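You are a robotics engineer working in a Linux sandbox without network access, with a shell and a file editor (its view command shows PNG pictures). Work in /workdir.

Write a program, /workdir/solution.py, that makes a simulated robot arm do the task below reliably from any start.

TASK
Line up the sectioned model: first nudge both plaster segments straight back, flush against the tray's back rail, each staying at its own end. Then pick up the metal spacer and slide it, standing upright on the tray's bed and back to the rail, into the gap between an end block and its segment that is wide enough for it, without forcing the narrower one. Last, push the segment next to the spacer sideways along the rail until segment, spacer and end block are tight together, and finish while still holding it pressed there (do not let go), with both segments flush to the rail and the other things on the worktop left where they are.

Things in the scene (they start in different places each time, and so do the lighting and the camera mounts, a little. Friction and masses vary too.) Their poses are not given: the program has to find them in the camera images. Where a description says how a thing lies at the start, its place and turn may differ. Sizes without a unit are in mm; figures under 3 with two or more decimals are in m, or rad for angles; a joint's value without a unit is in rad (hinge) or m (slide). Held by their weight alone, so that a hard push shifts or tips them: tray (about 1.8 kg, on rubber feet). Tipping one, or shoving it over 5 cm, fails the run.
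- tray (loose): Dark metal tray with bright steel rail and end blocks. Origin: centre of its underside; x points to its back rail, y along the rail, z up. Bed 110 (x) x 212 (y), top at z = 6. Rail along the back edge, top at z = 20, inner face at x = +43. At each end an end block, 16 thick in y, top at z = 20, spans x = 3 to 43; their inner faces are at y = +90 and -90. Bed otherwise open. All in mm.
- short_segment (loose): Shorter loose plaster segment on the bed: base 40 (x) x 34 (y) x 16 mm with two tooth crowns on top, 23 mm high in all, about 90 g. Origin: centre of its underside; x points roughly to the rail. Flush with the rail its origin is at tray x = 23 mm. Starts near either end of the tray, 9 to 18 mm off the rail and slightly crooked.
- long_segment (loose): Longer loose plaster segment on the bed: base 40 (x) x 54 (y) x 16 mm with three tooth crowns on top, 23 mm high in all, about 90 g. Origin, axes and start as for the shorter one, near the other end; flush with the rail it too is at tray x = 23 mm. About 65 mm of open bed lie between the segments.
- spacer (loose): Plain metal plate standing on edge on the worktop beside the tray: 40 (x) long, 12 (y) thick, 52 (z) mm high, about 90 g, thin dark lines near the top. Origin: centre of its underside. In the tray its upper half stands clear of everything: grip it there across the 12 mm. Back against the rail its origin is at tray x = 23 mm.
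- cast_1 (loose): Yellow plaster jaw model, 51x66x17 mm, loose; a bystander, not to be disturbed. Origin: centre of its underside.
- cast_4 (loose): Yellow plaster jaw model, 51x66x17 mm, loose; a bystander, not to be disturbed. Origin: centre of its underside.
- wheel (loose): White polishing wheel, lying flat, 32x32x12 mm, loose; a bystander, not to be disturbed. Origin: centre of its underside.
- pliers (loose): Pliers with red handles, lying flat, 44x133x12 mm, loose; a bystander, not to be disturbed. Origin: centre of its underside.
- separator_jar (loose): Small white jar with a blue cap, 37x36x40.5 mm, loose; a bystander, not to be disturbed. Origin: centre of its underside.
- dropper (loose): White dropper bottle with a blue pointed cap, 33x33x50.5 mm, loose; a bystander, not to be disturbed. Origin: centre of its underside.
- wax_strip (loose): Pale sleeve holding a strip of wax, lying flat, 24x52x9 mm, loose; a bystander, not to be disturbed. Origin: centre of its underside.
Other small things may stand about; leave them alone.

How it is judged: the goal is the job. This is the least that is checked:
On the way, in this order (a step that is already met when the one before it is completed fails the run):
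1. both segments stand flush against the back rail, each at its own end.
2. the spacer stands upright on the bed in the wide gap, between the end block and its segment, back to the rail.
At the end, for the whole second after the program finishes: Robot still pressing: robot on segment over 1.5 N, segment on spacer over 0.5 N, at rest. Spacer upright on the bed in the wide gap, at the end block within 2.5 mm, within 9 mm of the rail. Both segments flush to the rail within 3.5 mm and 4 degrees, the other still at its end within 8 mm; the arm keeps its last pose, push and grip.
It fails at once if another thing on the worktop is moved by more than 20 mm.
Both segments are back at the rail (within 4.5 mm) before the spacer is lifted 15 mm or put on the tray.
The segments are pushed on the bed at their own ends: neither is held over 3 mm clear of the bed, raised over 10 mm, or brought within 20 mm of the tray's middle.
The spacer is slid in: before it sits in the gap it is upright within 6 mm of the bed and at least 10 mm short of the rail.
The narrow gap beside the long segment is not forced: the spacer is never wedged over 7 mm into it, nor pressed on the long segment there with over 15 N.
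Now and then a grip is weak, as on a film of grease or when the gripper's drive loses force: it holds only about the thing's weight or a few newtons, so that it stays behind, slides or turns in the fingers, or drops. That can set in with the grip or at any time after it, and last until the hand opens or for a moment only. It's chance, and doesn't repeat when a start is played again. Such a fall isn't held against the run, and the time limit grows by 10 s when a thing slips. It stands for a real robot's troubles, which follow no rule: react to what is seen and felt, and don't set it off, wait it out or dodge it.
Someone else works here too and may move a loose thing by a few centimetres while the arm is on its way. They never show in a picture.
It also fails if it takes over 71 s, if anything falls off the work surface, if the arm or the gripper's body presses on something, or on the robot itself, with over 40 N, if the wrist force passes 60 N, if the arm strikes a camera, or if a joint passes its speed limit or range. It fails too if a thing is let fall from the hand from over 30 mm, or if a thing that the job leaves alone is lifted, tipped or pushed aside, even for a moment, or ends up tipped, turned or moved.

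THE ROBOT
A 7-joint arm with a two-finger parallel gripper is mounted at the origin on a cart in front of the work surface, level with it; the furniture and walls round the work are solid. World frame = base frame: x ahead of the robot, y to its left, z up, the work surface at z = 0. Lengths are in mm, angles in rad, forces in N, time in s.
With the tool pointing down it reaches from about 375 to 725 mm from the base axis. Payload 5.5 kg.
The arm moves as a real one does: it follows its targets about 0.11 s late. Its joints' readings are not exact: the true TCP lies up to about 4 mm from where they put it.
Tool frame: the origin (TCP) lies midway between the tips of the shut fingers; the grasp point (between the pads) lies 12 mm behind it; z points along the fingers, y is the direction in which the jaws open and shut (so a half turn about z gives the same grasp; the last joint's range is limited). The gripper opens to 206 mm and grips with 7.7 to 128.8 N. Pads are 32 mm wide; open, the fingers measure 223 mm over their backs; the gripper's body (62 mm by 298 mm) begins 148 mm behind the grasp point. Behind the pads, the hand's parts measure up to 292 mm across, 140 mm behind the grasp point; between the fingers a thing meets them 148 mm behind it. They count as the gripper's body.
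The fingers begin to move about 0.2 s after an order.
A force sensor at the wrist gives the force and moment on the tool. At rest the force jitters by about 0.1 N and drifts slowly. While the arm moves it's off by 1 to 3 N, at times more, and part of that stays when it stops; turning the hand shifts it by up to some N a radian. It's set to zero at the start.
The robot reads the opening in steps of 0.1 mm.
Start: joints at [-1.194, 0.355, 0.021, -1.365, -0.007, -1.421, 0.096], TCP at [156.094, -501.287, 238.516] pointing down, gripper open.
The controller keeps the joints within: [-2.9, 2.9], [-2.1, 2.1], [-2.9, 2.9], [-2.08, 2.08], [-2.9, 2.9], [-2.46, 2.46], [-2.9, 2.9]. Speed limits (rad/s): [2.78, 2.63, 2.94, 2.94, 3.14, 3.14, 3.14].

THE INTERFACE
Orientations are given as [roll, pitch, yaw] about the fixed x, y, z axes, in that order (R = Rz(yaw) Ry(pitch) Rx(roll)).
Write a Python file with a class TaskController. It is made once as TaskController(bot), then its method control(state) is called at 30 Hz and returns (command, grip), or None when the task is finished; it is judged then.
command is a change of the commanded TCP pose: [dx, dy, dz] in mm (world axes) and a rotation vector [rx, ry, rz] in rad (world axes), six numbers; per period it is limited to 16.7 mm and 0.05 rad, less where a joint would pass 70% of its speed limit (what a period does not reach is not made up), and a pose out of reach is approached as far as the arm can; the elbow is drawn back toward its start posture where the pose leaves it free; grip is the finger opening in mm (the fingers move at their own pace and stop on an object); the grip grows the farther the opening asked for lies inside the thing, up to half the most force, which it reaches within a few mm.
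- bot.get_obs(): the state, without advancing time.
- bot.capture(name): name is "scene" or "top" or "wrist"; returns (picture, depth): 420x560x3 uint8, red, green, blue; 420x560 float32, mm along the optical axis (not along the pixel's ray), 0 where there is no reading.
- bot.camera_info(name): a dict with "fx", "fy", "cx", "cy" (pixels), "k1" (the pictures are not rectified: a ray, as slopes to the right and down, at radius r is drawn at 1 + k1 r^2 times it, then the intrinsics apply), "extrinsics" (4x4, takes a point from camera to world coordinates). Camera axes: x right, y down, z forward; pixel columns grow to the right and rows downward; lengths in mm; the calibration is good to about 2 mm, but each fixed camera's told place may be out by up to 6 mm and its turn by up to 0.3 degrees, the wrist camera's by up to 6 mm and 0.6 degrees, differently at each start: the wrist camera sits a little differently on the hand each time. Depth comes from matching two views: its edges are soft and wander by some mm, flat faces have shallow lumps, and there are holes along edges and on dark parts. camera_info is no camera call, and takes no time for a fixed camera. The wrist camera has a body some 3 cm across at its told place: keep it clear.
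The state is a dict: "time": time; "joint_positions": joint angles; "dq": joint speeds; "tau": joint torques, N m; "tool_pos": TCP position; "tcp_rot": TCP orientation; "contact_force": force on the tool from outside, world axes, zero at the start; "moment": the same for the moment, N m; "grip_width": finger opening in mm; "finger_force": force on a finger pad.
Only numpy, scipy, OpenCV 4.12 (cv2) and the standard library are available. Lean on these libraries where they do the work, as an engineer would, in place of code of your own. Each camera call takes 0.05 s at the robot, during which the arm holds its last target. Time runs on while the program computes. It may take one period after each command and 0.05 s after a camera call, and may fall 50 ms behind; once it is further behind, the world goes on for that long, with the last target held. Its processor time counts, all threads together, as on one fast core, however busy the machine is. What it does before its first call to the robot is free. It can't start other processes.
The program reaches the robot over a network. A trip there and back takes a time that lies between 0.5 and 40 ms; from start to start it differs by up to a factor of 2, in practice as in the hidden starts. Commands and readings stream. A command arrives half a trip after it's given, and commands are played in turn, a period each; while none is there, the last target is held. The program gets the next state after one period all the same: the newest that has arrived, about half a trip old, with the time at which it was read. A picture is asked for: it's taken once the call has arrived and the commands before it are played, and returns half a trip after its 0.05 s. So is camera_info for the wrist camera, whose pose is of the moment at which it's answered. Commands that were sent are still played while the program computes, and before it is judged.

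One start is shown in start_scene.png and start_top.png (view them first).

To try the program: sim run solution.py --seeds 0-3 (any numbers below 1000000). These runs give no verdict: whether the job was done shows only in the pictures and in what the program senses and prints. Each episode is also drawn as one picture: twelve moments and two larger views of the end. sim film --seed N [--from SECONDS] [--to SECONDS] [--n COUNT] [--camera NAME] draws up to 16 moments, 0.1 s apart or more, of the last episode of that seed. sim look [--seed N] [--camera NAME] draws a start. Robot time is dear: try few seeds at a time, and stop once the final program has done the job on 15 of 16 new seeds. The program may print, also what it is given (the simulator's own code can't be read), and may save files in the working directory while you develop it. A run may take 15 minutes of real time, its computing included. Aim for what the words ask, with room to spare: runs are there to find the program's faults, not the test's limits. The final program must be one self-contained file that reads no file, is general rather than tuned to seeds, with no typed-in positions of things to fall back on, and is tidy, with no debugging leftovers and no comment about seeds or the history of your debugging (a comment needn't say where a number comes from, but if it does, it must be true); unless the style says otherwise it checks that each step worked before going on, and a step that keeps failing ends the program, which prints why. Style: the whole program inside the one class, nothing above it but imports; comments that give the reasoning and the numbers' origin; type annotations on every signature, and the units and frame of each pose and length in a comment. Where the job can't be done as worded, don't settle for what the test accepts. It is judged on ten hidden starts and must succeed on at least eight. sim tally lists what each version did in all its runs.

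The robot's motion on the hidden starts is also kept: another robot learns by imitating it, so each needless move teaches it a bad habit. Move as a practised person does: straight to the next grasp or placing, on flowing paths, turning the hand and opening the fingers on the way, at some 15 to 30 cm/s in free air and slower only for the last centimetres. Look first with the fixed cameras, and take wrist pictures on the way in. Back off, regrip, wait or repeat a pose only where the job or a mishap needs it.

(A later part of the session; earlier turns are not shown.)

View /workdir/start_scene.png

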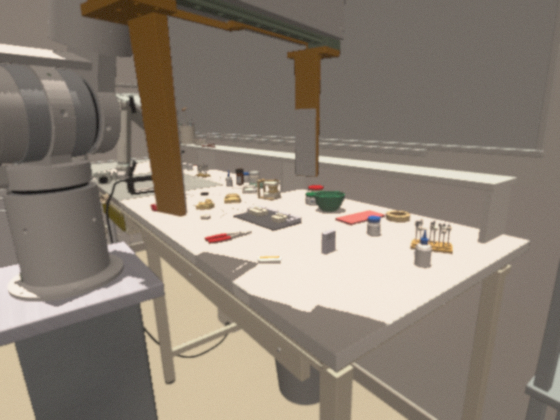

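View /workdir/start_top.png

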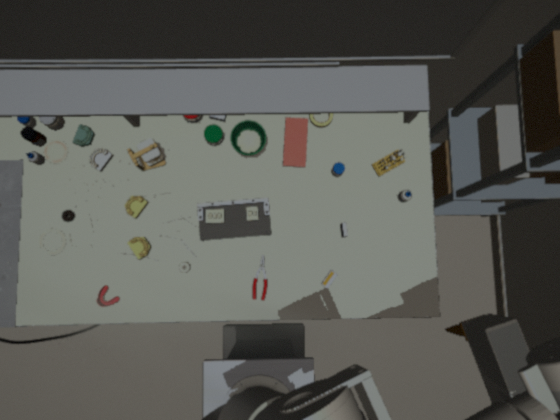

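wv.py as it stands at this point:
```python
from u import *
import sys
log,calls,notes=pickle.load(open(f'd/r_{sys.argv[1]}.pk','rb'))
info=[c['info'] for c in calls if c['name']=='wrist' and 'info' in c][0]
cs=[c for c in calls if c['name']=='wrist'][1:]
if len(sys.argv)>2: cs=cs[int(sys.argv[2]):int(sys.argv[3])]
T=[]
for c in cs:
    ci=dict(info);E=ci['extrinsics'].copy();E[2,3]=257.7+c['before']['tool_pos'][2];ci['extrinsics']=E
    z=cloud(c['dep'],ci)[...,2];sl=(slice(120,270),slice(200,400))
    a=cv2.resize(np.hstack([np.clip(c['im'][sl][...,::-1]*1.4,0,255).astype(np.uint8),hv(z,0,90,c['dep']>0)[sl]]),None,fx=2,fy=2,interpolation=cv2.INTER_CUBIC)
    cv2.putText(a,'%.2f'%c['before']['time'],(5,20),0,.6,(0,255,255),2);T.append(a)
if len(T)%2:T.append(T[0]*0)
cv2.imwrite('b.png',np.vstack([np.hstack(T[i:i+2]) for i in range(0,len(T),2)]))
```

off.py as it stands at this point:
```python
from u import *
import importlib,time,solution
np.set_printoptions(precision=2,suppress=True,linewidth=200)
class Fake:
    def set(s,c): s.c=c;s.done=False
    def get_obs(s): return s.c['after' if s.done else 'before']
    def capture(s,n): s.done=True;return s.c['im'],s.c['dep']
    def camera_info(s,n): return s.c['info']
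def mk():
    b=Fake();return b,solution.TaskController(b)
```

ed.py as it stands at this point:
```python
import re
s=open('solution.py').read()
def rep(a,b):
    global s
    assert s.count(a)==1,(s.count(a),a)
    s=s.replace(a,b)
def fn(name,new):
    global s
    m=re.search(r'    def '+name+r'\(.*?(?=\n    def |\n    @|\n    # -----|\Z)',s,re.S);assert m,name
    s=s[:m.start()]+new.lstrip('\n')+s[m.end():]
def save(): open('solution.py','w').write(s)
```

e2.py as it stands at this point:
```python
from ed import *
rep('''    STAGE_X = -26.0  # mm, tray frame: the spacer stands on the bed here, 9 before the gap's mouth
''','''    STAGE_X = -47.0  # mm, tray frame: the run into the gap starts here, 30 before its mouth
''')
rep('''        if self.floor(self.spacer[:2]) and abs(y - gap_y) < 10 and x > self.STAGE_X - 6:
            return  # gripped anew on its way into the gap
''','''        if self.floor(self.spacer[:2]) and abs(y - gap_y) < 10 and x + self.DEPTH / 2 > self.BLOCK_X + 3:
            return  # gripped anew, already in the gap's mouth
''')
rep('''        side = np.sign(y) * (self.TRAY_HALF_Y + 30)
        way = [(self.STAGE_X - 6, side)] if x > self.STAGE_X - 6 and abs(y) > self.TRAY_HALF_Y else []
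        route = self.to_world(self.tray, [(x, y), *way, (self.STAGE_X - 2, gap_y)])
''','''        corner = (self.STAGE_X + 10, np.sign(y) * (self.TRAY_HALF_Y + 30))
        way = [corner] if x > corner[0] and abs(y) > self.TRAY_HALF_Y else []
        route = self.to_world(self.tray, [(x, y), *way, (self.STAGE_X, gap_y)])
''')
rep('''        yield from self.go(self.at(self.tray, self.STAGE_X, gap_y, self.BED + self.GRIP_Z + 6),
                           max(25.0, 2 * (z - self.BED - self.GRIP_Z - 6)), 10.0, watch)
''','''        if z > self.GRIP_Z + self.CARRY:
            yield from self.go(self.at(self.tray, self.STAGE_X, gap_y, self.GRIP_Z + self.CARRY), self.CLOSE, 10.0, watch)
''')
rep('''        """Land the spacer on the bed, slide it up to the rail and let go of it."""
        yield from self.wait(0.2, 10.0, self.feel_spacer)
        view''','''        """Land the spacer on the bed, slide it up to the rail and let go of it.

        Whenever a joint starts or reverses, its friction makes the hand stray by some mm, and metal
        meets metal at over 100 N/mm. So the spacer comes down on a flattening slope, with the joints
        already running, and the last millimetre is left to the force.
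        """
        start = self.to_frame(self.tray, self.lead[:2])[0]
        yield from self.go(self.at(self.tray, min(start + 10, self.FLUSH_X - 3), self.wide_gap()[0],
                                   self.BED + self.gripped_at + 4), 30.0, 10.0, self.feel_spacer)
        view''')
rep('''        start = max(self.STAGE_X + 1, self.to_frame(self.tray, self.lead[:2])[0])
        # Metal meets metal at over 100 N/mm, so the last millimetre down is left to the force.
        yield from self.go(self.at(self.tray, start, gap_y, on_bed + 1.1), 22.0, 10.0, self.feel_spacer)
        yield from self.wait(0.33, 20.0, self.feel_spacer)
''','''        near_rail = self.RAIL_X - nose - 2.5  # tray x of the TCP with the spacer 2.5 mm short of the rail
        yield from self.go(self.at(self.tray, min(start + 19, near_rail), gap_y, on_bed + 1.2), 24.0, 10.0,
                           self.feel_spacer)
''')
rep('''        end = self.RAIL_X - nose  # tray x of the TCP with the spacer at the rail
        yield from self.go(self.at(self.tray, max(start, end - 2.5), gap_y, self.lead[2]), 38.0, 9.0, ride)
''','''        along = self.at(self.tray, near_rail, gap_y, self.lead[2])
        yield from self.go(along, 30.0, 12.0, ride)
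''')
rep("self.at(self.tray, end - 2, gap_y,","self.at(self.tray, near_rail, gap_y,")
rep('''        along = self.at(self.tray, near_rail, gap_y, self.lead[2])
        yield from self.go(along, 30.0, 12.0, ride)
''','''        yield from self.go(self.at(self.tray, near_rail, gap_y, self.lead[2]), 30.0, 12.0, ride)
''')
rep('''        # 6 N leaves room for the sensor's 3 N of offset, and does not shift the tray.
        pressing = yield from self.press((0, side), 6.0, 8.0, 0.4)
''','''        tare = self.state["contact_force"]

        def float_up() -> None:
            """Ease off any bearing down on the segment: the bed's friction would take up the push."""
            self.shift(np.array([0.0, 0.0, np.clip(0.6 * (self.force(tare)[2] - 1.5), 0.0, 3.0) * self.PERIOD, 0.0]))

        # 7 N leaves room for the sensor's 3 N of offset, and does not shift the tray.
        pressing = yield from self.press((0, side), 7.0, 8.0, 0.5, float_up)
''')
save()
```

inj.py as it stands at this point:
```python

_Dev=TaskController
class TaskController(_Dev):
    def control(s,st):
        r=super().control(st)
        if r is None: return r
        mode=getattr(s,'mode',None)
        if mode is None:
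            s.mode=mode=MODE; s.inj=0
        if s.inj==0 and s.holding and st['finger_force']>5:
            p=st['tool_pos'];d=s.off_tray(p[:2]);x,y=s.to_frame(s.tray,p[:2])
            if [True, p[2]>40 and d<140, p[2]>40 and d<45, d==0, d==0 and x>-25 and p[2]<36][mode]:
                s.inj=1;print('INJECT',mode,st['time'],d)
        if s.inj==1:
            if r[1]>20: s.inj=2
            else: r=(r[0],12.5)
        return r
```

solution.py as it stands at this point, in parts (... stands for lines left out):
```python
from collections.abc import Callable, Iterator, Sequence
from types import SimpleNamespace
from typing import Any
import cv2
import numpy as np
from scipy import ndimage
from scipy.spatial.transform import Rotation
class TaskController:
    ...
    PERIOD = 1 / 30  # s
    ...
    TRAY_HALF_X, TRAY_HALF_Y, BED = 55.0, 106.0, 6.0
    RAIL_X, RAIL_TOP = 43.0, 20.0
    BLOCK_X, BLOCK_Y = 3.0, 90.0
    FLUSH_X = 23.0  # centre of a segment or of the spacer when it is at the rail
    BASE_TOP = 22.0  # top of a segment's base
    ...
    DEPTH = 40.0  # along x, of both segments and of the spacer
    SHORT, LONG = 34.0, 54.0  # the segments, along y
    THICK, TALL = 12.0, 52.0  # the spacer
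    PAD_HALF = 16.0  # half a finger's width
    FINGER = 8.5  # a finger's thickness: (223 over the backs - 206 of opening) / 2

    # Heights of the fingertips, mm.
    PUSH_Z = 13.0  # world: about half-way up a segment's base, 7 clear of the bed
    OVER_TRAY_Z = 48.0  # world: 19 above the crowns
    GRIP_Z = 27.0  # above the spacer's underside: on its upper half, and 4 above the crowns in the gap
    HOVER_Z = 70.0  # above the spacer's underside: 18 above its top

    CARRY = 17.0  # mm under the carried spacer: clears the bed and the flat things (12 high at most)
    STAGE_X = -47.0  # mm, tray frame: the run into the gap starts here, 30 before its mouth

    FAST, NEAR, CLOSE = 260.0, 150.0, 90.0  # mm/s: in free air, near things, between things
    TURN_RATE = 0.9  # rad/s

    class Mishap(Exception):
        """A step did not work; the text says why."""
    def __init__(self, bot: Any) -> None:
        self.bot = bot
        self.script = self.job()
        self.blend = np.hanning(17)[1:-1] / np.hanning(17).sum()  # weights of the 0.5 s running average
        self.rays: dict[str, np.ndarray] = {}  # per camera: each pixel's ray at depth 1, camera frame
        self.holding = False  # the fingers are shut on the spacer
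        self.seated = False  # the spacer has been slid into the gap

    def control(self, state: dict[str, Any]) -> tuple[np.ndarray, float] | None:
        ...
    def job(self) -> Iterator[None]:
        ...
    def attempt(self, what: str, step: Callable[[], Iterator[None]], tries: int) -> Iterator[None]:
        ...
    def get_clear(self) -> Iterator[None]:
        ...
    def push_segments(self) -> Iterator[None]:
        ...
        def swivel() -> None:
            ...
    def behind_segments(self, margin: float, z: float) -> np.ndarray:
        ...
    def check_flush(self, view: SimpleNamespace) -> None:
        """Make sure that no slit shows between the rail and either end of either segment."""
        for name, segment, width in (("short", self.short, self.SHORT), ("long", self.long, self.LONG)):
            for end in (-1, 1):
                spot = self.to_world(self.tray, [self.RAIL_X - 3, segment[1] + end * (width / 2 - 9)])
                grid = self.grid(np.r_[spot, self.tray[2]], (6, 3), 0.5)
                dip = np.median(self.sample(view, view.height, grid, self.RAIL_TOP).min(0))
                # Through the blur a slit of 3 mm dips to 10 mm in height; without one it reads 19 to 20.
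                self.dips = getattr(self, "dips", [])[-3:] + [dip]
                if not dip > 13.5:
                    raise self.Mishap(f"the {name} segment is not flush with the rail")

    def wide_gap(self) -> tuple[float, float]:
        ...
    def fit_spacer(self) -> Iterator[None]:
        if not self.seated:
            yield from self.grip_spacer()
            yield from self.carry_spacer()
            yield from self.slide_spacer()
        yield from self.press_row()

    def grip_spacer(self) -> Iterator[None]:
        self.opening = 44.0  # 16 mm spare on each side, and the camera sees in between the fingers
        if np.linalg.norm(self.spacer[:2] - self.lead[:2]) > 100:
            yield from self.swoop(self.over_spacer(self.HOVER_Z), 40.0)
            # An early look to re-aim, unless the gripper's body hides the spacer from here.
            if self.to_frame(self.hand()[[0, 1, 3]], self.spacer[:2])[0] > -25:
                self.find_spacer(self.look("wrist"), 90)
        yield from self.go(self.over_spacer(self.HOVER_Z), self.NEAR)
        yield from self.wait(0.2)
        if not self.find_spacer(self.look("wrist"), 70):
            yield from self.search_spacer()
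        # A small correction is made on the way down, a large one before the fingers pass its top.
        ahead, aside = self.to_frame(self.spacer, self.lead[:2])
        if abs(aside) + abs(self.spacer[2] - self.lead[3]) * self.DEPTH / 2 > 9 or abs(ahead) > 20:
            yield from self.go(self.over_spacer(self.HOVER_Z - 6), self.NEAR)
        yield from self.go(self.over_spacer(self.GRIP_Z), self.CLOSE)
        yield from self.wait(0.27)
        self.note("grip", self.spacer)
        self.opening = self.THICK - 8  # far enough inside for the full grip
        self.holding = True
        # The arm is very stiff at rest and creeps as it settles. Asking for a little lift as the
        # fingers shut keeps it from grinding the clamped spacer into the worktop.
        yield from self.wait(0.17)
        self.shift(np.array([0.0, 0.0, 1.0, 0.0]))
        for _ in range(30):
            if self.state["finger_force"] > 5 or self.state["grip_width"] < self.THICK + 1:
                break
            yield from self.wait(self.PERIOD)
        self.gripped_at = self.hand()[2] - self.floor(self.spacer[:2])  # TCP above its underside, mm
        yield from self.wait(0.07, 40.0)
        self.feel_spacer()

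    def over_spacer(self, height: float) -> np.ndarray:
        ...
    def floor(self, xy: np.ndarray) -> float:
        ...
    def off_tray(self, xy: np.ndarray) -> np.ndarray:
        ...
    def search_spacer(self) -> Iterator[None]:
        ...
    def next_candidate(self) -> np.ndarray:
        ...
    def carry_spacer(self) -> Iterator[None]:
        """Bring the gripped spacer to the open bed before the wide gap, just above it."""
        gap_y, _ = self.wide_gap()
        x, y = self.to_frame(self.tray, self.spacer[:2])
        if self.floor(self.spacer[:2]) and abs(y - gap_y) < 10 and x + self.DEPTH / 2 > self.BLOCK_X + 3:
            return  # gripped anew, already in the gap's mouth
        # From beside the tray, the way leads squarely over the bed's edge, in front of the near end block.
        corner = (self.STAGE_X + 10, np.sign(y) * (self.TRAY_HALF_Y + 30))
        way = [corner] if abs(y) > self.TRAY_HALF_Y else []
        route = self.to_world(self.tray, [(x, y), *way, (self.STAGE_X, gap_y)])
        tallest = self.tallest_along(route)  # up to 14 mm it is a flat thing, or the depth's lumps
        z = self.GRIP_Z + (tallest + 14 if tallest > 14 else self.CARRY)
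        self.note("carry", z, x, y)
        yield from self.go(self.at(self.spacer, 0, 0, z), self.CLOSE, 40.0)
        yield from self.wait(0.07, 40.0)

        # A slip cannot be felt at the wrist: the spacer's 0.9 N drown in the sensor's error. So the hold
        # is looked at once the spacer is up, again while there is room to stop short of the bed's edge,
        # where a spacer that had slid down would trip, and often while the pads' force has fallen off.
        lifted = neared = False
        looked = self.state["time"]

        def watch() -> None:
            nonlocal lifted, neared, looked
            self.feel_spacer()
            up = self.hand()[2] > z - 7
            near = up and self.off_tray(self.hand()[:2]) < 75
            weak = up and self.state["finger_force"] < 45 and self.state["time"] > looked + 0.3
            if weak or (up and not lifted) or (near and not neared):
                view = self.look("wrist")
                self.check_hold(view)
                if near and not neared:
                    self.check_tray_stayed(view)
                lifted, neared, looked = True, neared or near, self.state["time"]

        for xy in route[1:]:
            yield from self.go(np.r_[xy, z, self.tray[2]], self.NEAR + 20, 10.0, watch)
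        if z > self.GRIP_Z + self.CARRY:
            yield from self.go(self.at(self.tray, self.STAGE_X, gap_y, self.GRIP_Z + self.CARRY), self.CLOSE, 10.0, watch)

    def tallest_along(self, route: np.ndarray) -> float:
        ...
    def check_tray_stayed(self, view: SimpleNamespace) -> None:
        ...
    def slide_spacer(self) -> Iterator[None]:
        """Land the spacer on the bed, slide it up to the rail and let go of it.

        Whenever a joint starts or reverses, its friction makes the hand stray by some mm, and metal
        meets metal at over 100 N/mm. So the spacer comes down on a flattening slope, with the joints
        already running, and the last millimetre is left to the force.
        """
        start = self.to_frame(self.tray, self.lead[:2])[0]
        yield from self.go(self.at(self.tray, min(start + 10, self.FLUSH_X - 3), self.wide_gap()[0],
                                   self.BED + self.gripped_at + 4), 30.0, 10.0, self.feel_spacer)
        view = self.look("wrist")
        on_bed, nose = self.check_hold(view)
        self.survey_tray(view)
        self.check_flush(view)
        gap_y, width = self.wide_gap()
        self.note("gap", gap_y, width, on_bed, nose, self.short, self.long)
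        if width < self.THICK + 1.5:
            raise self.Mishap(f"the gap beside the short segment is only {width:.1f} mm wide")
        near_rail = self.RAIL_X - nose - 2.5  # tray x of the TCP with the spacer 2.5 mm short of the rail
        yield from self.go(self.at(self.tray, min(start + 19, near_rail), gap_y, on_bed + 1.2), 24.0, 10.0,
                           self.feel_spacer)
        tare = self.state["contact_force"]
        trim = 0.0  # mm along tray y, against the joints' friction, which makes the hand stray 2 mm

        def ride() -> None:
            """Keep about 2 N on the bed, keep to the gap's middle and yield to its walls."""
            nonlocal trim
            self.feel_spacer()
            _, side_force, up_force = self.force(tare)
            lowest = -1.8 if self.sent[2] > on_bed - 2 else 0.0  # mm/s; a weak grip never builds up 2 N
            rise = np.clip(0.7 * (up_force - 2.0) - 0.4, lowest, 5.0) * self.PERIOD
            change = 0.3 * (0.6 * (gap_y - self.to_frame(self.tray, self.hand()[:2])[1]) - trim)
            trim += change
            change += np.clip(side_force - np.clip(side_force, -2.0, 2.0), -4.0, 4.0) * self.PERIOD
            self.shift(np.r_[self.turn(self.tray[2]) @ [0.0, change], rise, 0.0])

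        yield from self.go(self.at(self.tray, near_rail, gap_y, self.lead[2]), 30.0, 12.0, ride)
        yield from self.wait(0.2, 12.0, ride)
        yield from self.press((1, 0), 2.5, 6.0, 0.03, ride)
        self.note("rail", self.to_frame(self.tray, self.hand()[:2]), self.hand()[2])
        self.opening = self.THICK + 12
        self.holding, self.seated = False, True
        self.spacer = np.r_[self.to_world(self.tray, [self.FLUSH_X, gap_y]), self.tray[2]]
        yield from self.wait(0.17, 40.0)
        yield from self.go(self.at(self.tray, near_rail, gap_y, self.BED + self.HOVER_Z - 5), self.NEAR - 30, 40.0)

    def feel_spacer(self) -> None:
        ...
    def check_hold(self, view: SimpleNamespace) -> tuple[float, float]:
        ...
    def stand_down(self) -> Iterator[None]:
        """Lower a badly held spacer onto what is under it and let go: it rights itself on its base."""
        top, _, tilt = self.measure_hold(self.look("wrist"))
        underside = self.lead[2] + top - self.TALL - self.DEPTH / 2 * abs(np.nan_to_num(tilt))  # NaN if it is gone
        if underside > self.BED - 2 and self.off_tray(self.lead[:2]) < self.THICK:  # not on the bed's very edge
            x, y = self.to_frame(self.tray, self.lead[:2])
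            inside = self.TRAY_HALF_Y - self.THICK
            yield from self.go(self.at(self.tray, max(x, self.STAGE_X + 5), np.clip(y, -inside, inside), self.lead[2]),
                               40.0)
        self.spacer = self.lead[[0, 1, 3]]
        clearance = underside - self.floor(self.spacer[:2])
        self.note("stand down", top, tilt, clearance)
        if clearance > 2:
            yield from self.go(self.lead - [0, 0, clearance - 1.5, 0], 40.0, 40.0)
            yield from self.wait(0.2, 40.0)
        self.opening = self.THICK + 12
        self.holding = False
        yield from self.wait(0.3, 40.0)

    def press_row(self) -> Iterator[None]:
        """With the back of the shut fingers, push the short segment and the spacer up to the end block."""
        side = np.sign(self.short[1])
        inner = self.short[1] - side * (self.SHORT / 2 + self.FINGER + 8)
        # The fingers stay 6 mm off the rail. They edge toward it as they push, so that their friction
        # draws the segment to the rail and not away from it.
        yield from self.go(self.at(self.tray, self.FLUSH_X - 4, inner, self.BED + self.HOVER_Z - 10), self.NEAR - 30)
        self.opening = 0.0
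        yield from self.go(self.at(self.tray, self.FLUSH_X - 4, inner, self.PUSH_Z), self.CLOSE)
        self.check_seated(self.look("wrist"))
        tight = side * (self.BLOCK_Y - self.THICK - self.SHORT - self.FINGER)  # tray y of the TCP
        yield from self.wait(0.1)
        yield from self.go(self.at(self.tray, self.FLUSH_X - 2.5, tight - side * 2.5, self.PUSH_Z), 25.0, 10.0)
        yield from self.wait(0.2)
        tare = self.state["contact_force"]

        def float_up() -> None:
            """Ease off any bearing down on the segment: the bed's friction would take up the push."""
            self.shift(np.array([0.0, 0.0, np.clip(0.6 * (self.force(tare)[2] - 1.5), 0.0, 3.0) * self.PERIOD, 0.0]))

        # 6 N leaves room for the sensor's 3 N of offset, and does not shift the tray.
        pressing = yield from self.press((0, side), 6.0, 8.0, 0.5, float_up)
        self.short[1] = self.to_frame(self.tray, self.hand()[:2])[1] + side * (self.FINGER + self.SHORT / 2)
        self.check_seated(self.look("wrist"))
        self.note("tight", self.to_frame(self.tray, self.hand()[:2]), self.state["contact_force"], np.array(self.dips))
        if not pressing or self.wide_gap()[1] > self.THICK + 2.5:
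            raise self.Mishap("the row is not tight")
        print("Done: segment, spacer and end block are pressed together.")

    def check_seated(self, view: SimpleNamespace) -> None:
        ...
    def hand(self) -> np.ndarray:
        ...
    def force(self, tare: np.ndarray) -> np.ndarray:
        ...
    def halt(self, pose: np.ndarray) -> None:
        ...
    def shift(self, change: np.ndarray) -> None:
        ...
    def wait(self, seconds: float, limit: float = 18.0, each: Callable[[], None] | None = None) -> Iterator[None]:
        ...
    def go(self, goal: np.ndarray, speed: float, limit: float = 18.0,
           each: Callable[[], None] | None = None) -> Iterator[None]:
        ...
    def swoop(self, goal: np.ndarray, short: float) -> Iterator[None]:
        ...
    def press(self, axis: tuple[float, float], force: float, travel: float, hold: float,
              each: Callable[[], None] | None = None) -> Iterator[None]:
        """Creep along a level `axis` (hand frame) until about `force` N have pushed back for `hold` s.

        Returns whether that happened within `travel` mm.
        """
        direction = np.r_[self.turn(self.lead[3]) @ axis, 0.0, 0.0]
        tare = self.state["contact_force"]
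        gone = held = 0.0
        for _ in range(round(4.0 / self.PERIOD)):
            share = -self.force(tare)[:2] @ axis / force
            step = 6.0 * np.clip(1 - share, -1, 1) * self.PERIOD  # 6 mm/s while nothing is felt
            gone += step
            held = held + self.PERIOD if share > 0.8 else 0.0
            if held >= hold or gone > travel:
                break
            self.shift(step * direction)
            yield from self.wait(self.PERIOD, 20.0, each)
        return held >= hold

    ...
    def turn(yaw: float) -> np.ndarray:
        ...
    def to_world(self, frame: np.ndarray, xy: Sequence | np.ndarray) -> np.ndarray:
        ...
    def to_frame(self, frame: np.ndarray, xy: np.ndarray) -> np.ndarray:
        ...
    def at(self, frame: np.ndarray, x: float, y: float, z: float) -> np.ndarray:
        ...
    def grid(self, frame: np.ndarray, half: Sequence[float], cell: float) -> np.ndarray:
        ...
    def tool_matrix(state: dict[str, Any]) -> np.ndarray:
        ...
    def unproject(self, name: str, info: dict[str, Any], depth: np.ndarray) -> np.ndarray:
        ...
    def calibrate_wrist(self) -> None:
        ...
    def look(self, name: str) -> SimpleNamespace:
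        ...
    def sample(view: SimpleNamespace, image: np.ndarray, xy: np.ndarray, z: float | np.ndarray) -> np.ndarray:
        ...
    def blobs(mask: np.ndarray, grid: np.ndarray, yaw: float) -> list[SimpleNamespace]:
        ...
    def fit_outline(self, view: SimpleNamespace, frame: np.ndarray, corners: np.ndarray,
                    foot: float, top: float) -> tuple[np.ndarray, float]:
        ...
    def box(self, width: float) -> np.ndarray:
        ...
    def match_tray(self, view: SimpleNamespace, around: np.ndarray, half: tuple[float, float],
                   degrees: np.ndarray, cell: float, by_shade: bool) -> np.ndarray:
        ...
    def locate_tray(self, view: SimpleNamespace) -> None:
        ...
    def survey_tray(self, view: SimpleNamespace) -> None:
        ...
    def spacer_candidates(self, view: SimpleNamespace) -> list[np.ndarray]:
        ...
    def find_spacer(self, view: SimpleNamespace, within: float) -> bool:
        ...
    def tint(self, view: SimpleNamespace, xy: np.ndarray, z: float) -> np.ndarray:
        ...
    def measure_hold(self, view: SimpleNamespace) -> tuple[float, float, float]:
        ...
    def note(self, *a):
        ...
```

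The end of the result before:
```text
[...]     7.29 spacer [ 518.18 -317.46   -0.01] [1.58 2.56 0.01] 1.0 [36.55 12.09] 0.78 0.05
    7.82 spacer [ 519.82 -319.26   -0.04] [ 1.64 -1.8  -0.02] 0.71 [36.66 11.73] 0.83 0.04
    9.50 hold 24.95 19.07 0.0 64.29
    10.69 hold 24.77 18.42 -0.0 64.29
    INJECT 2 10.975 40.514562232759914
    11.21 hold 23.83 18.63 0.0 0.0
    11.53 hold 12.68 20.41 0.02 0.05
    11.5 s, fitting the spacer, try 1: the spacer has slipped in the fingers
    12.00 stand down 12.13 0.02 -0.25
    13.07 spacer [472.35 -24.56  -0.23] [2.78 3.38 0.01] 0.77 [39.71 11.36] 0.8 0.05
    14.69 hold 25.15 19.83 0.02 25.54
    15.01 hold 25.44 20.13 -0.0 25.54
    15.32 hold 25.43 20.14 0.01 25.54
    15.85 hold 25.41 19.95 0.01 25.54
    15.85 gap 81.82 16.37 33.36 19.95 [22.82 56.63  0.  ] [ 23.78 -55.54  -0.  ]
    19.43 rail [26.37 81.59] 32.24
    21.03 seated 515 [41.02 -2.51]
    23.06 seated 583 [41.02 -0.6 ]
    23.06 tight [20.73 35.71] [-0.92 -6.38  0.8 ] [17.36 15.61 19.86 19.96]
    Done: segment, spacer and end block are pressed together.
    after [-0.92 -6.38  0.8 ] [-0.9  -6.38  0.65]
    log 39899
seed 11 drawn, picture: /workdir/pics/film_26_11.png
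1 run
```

```bash
cd /workdir; python3 plot.py 39899 15 24; sim film --seed 11 --from 19.2 --to 22.4 --n 12 --camera wrist; python3 wv.py 39899 -3 99
```

View /workdir/a.png

View /workdir/b.png

```text
picture: /workdir/pics/part_0_11.png
```

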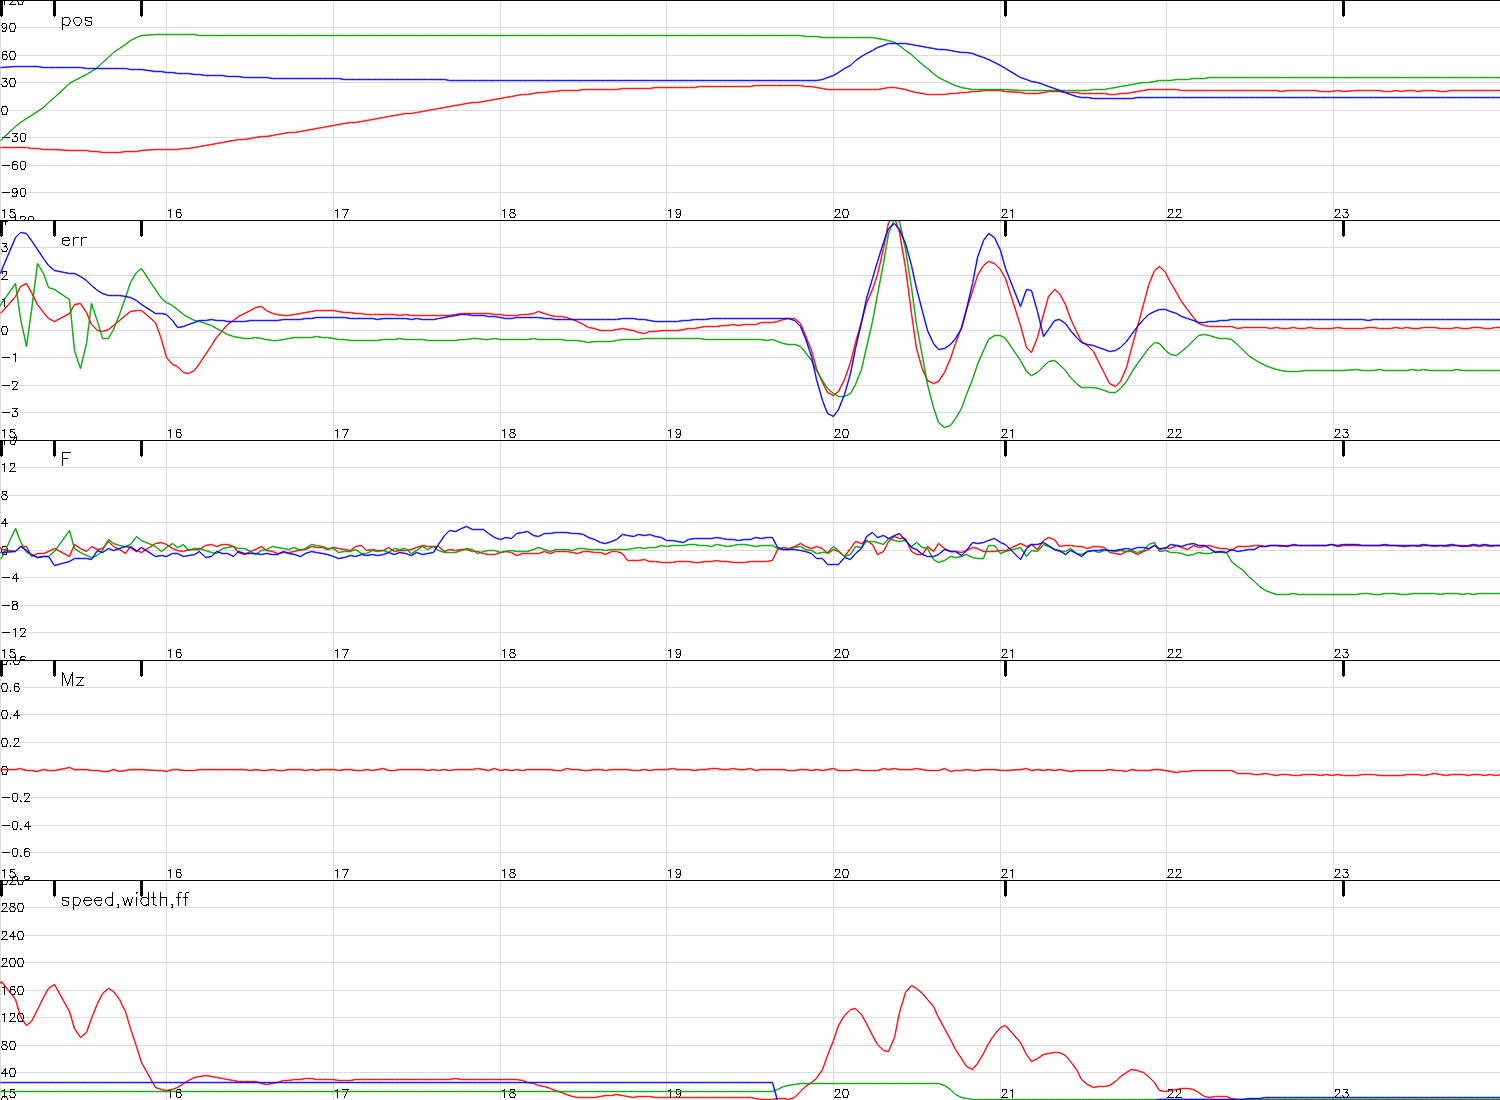

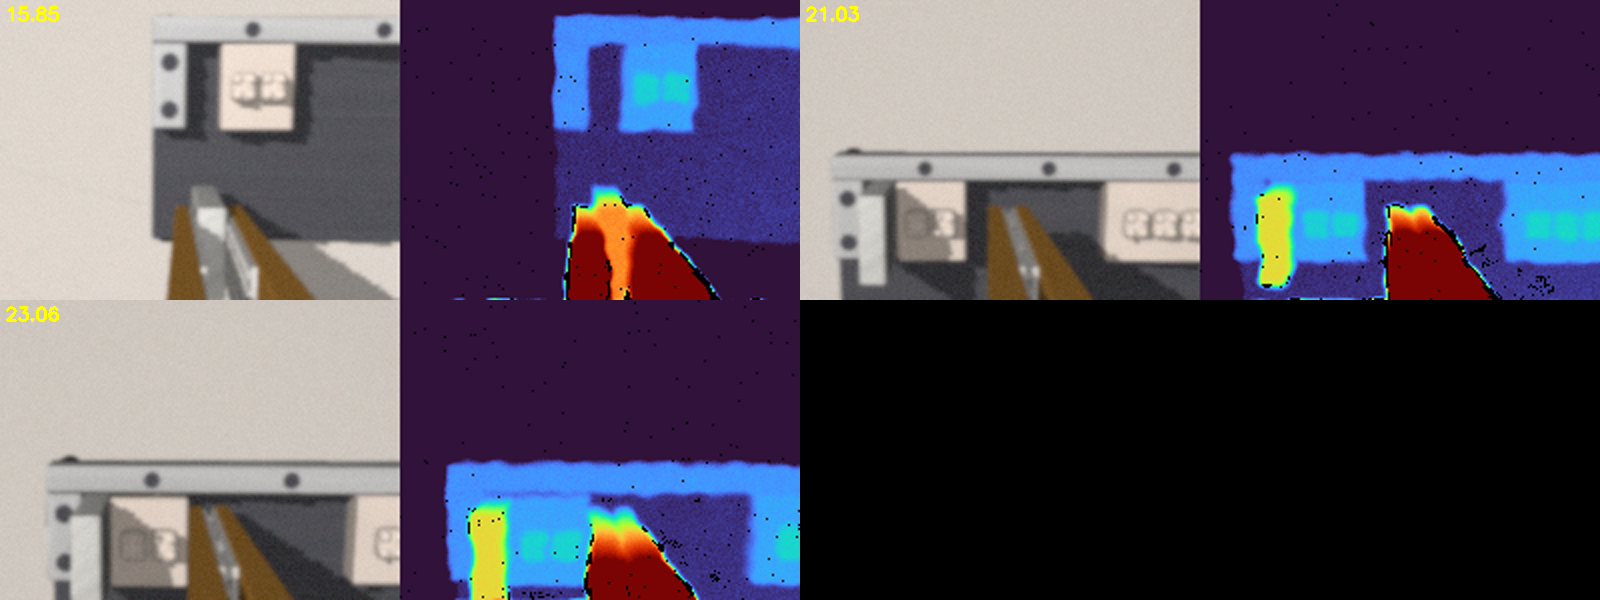

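```bash
cd /workdir; cat > t3.py <<'E'
from off import *
import sys
for f in sorted(glob.glob('d/r_*')):
    log,calls,notes=pickle.load(open(f,'rb'));b,c=mk()
    g=[n for n in notes if n[1][0]=='gap'];se=[n for n in notes if n[1][0]=='seated'];ra=[n for n in notes if n[1][0]=='rail']
    if not(g and se and ra) or len(se[0][1])!=3: continue
    b.set(calls[1]);c.calibrate_wrist()
    def view(t):
        q=min(calls[2:],key=lambda q:abs(q['before']['time']-t));b.set(q);v=c.look('wrist');c.tray=[l[3] for l in log if l[0]['time']>=t][0];return v
    v=view(g[-1][0]);t0=c.tray.copy()
    P=v.points.reshape(-1,3);x,y=c.to_frame(v.hand,P[:,:2]).T;z=P[:,2]-v.hand_z
    m=(x>17)&(x<25)&(abs(y)<9)&(z>-15)&(z<26);iy=np.mean(np.percentile(y[m],[8,92]))
    v=view(se[0][0]);c.spacer=np.r_[c.to_world(c.tray,[23,g[-1][1][1]]),c.tray[2]];ok=c.find_spacer(v,50)
    print(f,'gap %.1f %.1f'%g[-1][1][1:3],'inhand y %.2f'%iy,'hand at rail',ra[-1][1][1],'spacer',ok,c.to_frame(c.tray,c.spacer[:2]),'tray shift',c.to_frame(t0,c.tray[:2]),(c.tray[2]-t0[2])*57.3,c.mount[:2,3])
E
python3 t3.py
```

```text
d/r_39567.pk gap 81.0 18.1 inhand y -0.30 hand at rail [23.82 80.73] spacer True [23.41 79.89] tray shift [0.54 0.95] -0.15030528051511194 [ 67.8  -22.59]
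d/r_39694.pk gap 81.2 17.6 inhand y 0.05 hand at rail [22.76 80.97] spacer True [23.22 79.23] tray shift [0.41 0.99] 0.020509079408986677 [ 69.83 -18.47]
d/r_39807.pk gap 81.2 17.6 inhand y -0.42 hand at rail [22.67 81.02] spacer True [23.56 80.55] tray shift [0.58 0.69] 0.03763708557069031 [ 63.55 -21.74]
d/r_39899.pk gap 81.8 16.4 inhand y -0.78 hand at rail [26.37 81.59] spacer True [22.57 80.09] tray shift [0.63 0.8 ] 0.10095314743951408 [ 72.61 -22.14]
d/r_40585.pk gap 81.2 17.6 inhand y 0.35 hand at rail [24.26 81.1 ] spacer True [23.72 80.02] tray shift [0.56 1.09] -0.006186654100346769 [ 68.56 -21.19]
d/r_40773.pk gap -80.1 19.8 inhand y 0.01 hand at rail [ 21.55 -80.24] spacer True [ 22.83 -81.51] tray shift [0.11 0.14] 0.015154908267336922 [ 72.68 -21.34]
d/r_41068.pk gap -80.8 18.4 inhand y 0.14 hand at rail [ 23.73 -81.05] spacer True [ 23.41 -81.24] tray shift [0.91 0.54] -0.2314774959317189 [ 70.56 -15.52]
d/r_42278.pk gap -82.3 15.3 inhand y 0.07 hand at rail [ 25.47 -82.58] spacer True [ 22.68 -83.86] tray shift [-0.03  0.46] -0.1590356442851004 [ 68.81 -18.17]
d/r_42299.pk gap -80.7 18.7 inhand y 0.30 hand at rail [ 23.13 -80.94] spacer True [ 23.5  -82.25] tray shift [0.24 0.67] -0.19580696057088665 [ 67.98 -19.62]
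d/r_42365.pk gap -80.8 18.3 inhand y 0.15 hand at rail [ 25.76 -81.06] spacer True [ 24.26 -82.02] tray shift [-0.05 -0.05] 0.16348764737626123 [ 66.73 -19.63]
```

```bash
cd /workdir; cat > e4.py <<'E'
from ed import *
rep('''is looked at once the spacer is up, again while there is room to stop short of the bed's edge,
        # where a spacer that had slid down would trip, and often while the pads' force has fallen off.
        lifted = neared = False
        looked = self.state["time"]
''','''is looked at once the spacer is up, and again while there is room to stop short of the bed's
        # edge, where a spacer that had slid down would trip.
        lifted = neared = False
''')
rep("nonlocal lifted, neared, looked","nonlocal lifted, neared")
rep('''[:2]) < 75
            weak = up and self.state["finger_force"] < 45 and self.state["time"] > looked + 0.3
            if weak or (up and not lifted) or (near and not neared):
                view = self.look("wrist")
                self.check_hold(view)
                if near and not neared:
                    self.check_tray_stayed(view)
                lifted, neared, looked = True, neared or near, self.state["time"]
''','''[:2]) < 62
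            if (up and not lifted) or (near and not neared):
                lifted, neared = True, near
                view = self.look("wrist")
                self.check_hold(view)
                if near:
                    self.check_tray_stayed(view)
''')
rep('''        start = self.to_frame(self.tray, self.lead[:2])[0]
        yield from self.go(self.at(self.tray, min(start + 10, self.FLUSH_X - 3), self.wide_gap()[0],
                                   self.BED + self.gripped_at + 4), 30.0, 10.0, self.feel_spacer)
''','''        start = self.to_frame(self.tray, self.lead[:2])[0]
        for run, height, speed in ((9, 4.5, 30.0), (15, 2.5, 24.0)):  # mm along and above the bed, mm/s
            yield from self.go(self.at(self.tray, min(start + run, self.FLUSH_X - 3), self.wide_gap()[0],
                                       self.BED + self.gripped_at + height), speed, 10.0, self.feel_spacer)
''')
rep("on_bed + 1.2)","on_bed + 1.1)")
rep('''        yield from self.go(self.at(self.tray, self.FLUSH_X - 4, inner, self.BED + self.HOVER_Z - 10), self.NEAR - 30)''',
'''        yield from self.go(self.at(self.tray, self.FLUSH_X - 9, inner, self.BED + self.HOVER_Z - 10), self.NEAR - 30)''')
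rep("self.at(self.tray, self.FLUSH_X - 4, inner, self.PUSH_Z)","self.at(self.tray, self.FLUSH_X - 7, inner, self.PUSH_Z)")
rep("self.FLUSH_X - 2.5, tight","self.FLUSH_X - 3, tight")
rep("self.press((0, side), 6.0","self.press((0.2, side), 6.0")
rep('''        direction = np.r_[self.turn(self.lead[3]) @ axis, 0.0, 0.0]
''','''        unit = np.array(axis) / np.hypot(*axis)
        direction = np.r_[self.turn(self.lead[3]) @ unit, 0.0, 0.0]
''')
rep("[:2] @ axis / force","[:2] @ unit / force")
rep('''        self.seated = False  # the spacer has been slid into the gap
''','''        self.flush = False  # both segments were at the rail when last seen
        self.seated = False  # the spacer has been slid into the gap
''')
rep('''        if not self.seated:
            yield from self.grip''','''        if not self.flush:  # a segment has come off the rail since
            yield from self.go(self.at(self.tray, -58, 0, self.lead[2]), self.NEAR)
            yield from self.push_segments()
        if not self.seated:
            yield from self.grip''')
rep('''either segment."""
''','''either segment."""
        self.flush = False
''')
rep('''segment is not flush with the rail")
''','''segment is not flush with the rail")
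        self.flush = True
''')
rep('''        self.opening = 44.0  # 16 mm spare on each side, and the camera sees in between the fingers
''','''        self.opening = self.STRADDLE
''')
rep('''
    CARRY = 17.0''','''
    STRADDLE = 44.0  # mm of opening round the spacer: 16 spare on each side, and the camera sees in between
    CARRY = 17.0''')
rep('''        self.holding = False
        yield from self.wait(0.3, 40.0)
''','''        self.holding = False
        yield from self.wait(0.3, 40.0)
        self.opening = self.STRADDLE
''')
rep('''        side = np.sign(self.short[1])
        inner''','''        side = np.sign(self.short[1])
        self.opening = min(self.opening, self.THICK + 12)
        inner''')
save()
E
python3 e4.py; python3 - <<'E'
s=open('/workdir/inj.py').read()
s=s.replace("d==0 and x>-25 and p[2]<36]","d==0 and x>-25 and p[2]<36, False]")
s+='''    def check_flush(s,v):
        super().check_flush(v)
        if s.mode==5 and s.seated and s.state['tool_pos'][2]<16 and not s.inj:
            s.inj=2; s.flush=False; raise s.Mishap('injected')
'''
open('/workdir/inj.py','w').write(s)
E
for m in 3 4 5; do cat solution.py devtail.py inj.py | sed "s/=MODE/=$m/" > devi.py; sim run devi.py --seeds $((9+m)); done
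```

```text
seed 12: ran (24.61 s, 0.1 s of it while the program computed)
  peaks (forces smoothed over 0.04 s; joint_speed as a share of its limit): {'wrist_N': 8.96, 'joint_speed': 0.31}
  printed:
    3.70 before [ 13.47 -55.08  -0.07] [ 8.95 53.59  0.01]
    5.58 pushed [-12.92  -1.02] [ 22.28 -55.48  -0.02] [23.37 53.81  0.01] [19.99 19.83 19.59 19.62] 0.13
    7.67 spacer [ 520.06 -266.61    0.12] [ 1.5  -4.96  0.28] 1.0 [37.07 12.12] 0.79 0.08
    8.22 spacer [ 520.57 -268.34    0.11] [ 0.51 -1.72 -0.01] 0.65 [37.29  9.83] 0.78 0.07
    9.94 hold 24.6 20.74 0.01 64.35
    11.47 hold 24.51 20.77 0.02 64.35
    INJECT 3 11.9167 0.0
    12.35 hold 17.98 15.96 0.01 0.06
    12.3 s, fitting the spacer, try 1: the spacer has slipped in the fingers
    12.82 stand down 18.23 -0.0 0.24
    13.96 spacer [454.99  53.77  -0.17] [-4.65  0.51 -0.01] 1.0 [40.65 11.27] 0.76 0.07
    16.01 hold 24.92 20.46 0.01 64.37
    16.01 gap -81.13 17.75 33.28 20.46 [ 23.22 -55.25   0.  ] [22.9  54.62 -0.02]
    18.67 rail [ 23.06 -81.31] 33.16
    20.27 seated 623 [41.33  0.25]
    22.25 seated 652 [42.05  0.86]
    22.25 tight [ 19.68 -35.24] [-3.04  6.39  2.73] [19.96 19.95 19.97 19.86]
    Done: segment, spacer and end block are pressed together.
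    after [-3.04  6.39  2.73] [-3.08  6.27  2.78]
    log 40266
seed 12 drawn, picture: /workdir/pics/film_27_12.png
1 run
seed 13: ran (31.71 s, 0.13 s of it while the program computed)
  peaks (forces smoothed over 0.04 s; joint_speed as a share of its limit): {'wrist_N': 9.79, 'joint_speed': 0.28}; upsets: ['spacer was moved 32 mm at 1.5 s']
  printed:
    3.73 before [ 13.3  -54.47  -0.09] [ 6.   55.39  0.06]
    5.61 pushed [-13.55   0.06] [ 21.79 -53.59  -0.03] [23.07 54.33  0.01] [20.27 19.83 19.72 19.75] 0.13
    9.02 spacer [ 450.47 -265.54    0.1 ] [-22.7  -28.5   -0.14] 1.0 [36.27 10.76] 0.78 0.07
    11.17 hold 24.81 18.85 0.01 64.34
    12.66 hold 24.92 19.11 0.01 64.34
    13.51 hold 24.99 18.62 0.02 64.34
    13.51 gap -80.26 19.47 33.32 18.62 [ 22.81 -53.53  -0.01] [23.01 55.33  0.01]
    INJECT 4 14.0917 0.0
    16.59 rail [ 27.34 -80.52] 31.69
    18.19 seated 13 [1.16 0.61]
    18.2 s, fitting the spacer, try 1: the spacer does not stand in the gap at the rail
    20.70 spacer [555.32  27.91  -0.12] [-41.87   4.17   0.  ] 1.0 [40.09 11.77] 0.73 0.07
    23.22 hold 25.42 19.06 0.01 64.33
    23.22 gap -80.28 19.44 33.22 19.06 [ 22.66 -53.56  -0.02] [22.69 55.19  0.  ]
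    25.83 rail [ 23.77 -80.53] 32.82
    27.43 seated 628 [41.94 -0.01]
    29.35 seated 679 [41.96  0.92]
    29.35 tight [ 20.23 -34.7 ] [-4.05  5.62 -0.52] [19.86 19.95 20.01 20.09]
    Done: segment, spacer and end block are pressed together.
    after [-4.05  5.62 -0.52] [-3.95  5.68 -0.55]
    log 42183
seed 13 drawn, picture: /workdir/pics/film_28_13.png
1 run
seed 14: ran (27.8 s, 0.09 s of it while the program computed)
  peaks (forces smoothed over 0.04 s; joint_speed as a share of its limit): {'wrist_N': 11.98, 'joint_speed': 0.21}
  printed:
    3.23 before [11.62 54.83  0.04] [  9.64 -54.79  -0.05]
    5.08 pushed [-13.35  -0.54] [23.35 54.6   0.03] [ 23.57 -53.15   0.01] [20.08 19.69 20.07 20.06] 0.01
    6.69 spacer [ 560.76 -305.82   -0.22] [ 1.25 -5.99  0.08] 1.0 [36.6  12.71] 0.77 0.07
    7.25 spacer [ 560.7  -307.73   -0.28] [-0.05 -1.91 -0.06] 0.75 [37.79 11.66] 0.8 0.08
    8.97 hold 25.17 20.41 0.0 64.29
    9.76 hold 24.92 19.93 0.02 64.29
    11.54 hold 25.13 20.11 0.0 64.29
    11.54 gap 81.12 17.77 33.14 20.11 [23.52 55.23  0.01] [ 23.09 -53.05  -0.  ]
    14.20 rail [23.4  81.34] 33.3
    15.80 seated 567 [41.8  -1.01]
    17.85 seated 609 [41.48 -0.16]
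    17.9 s, fitting the spacer, try 1: injected
    20.49 before [23.59 60.34 -0.  ] [ 23.47 -53.17  -0.01]
    22.14 pushed [-13.34   2.7 ] [23.74 59.76  0.  ] [ 23.3  -53.67  -0.01] [19.65 19.95 20.   19.79] -0.28
    23.67 seated 577 [41.62 -0.5 ]
    25.45 seated 603 [41.13 -0.61]
    25.45 tight [21.44 35.02] [ 1.02 -6.52 -0.06] [19.87 19.92 19.8  19.87]
    Done: segment, spacer and end block are pressed together.
    after [ 1.02 -6.52 -0.06] [ 0.99 -6.54 -0.07]
    log 39782
seed 14 drawn, picture: /workdir/pics/film_29_14.png
1 run
```

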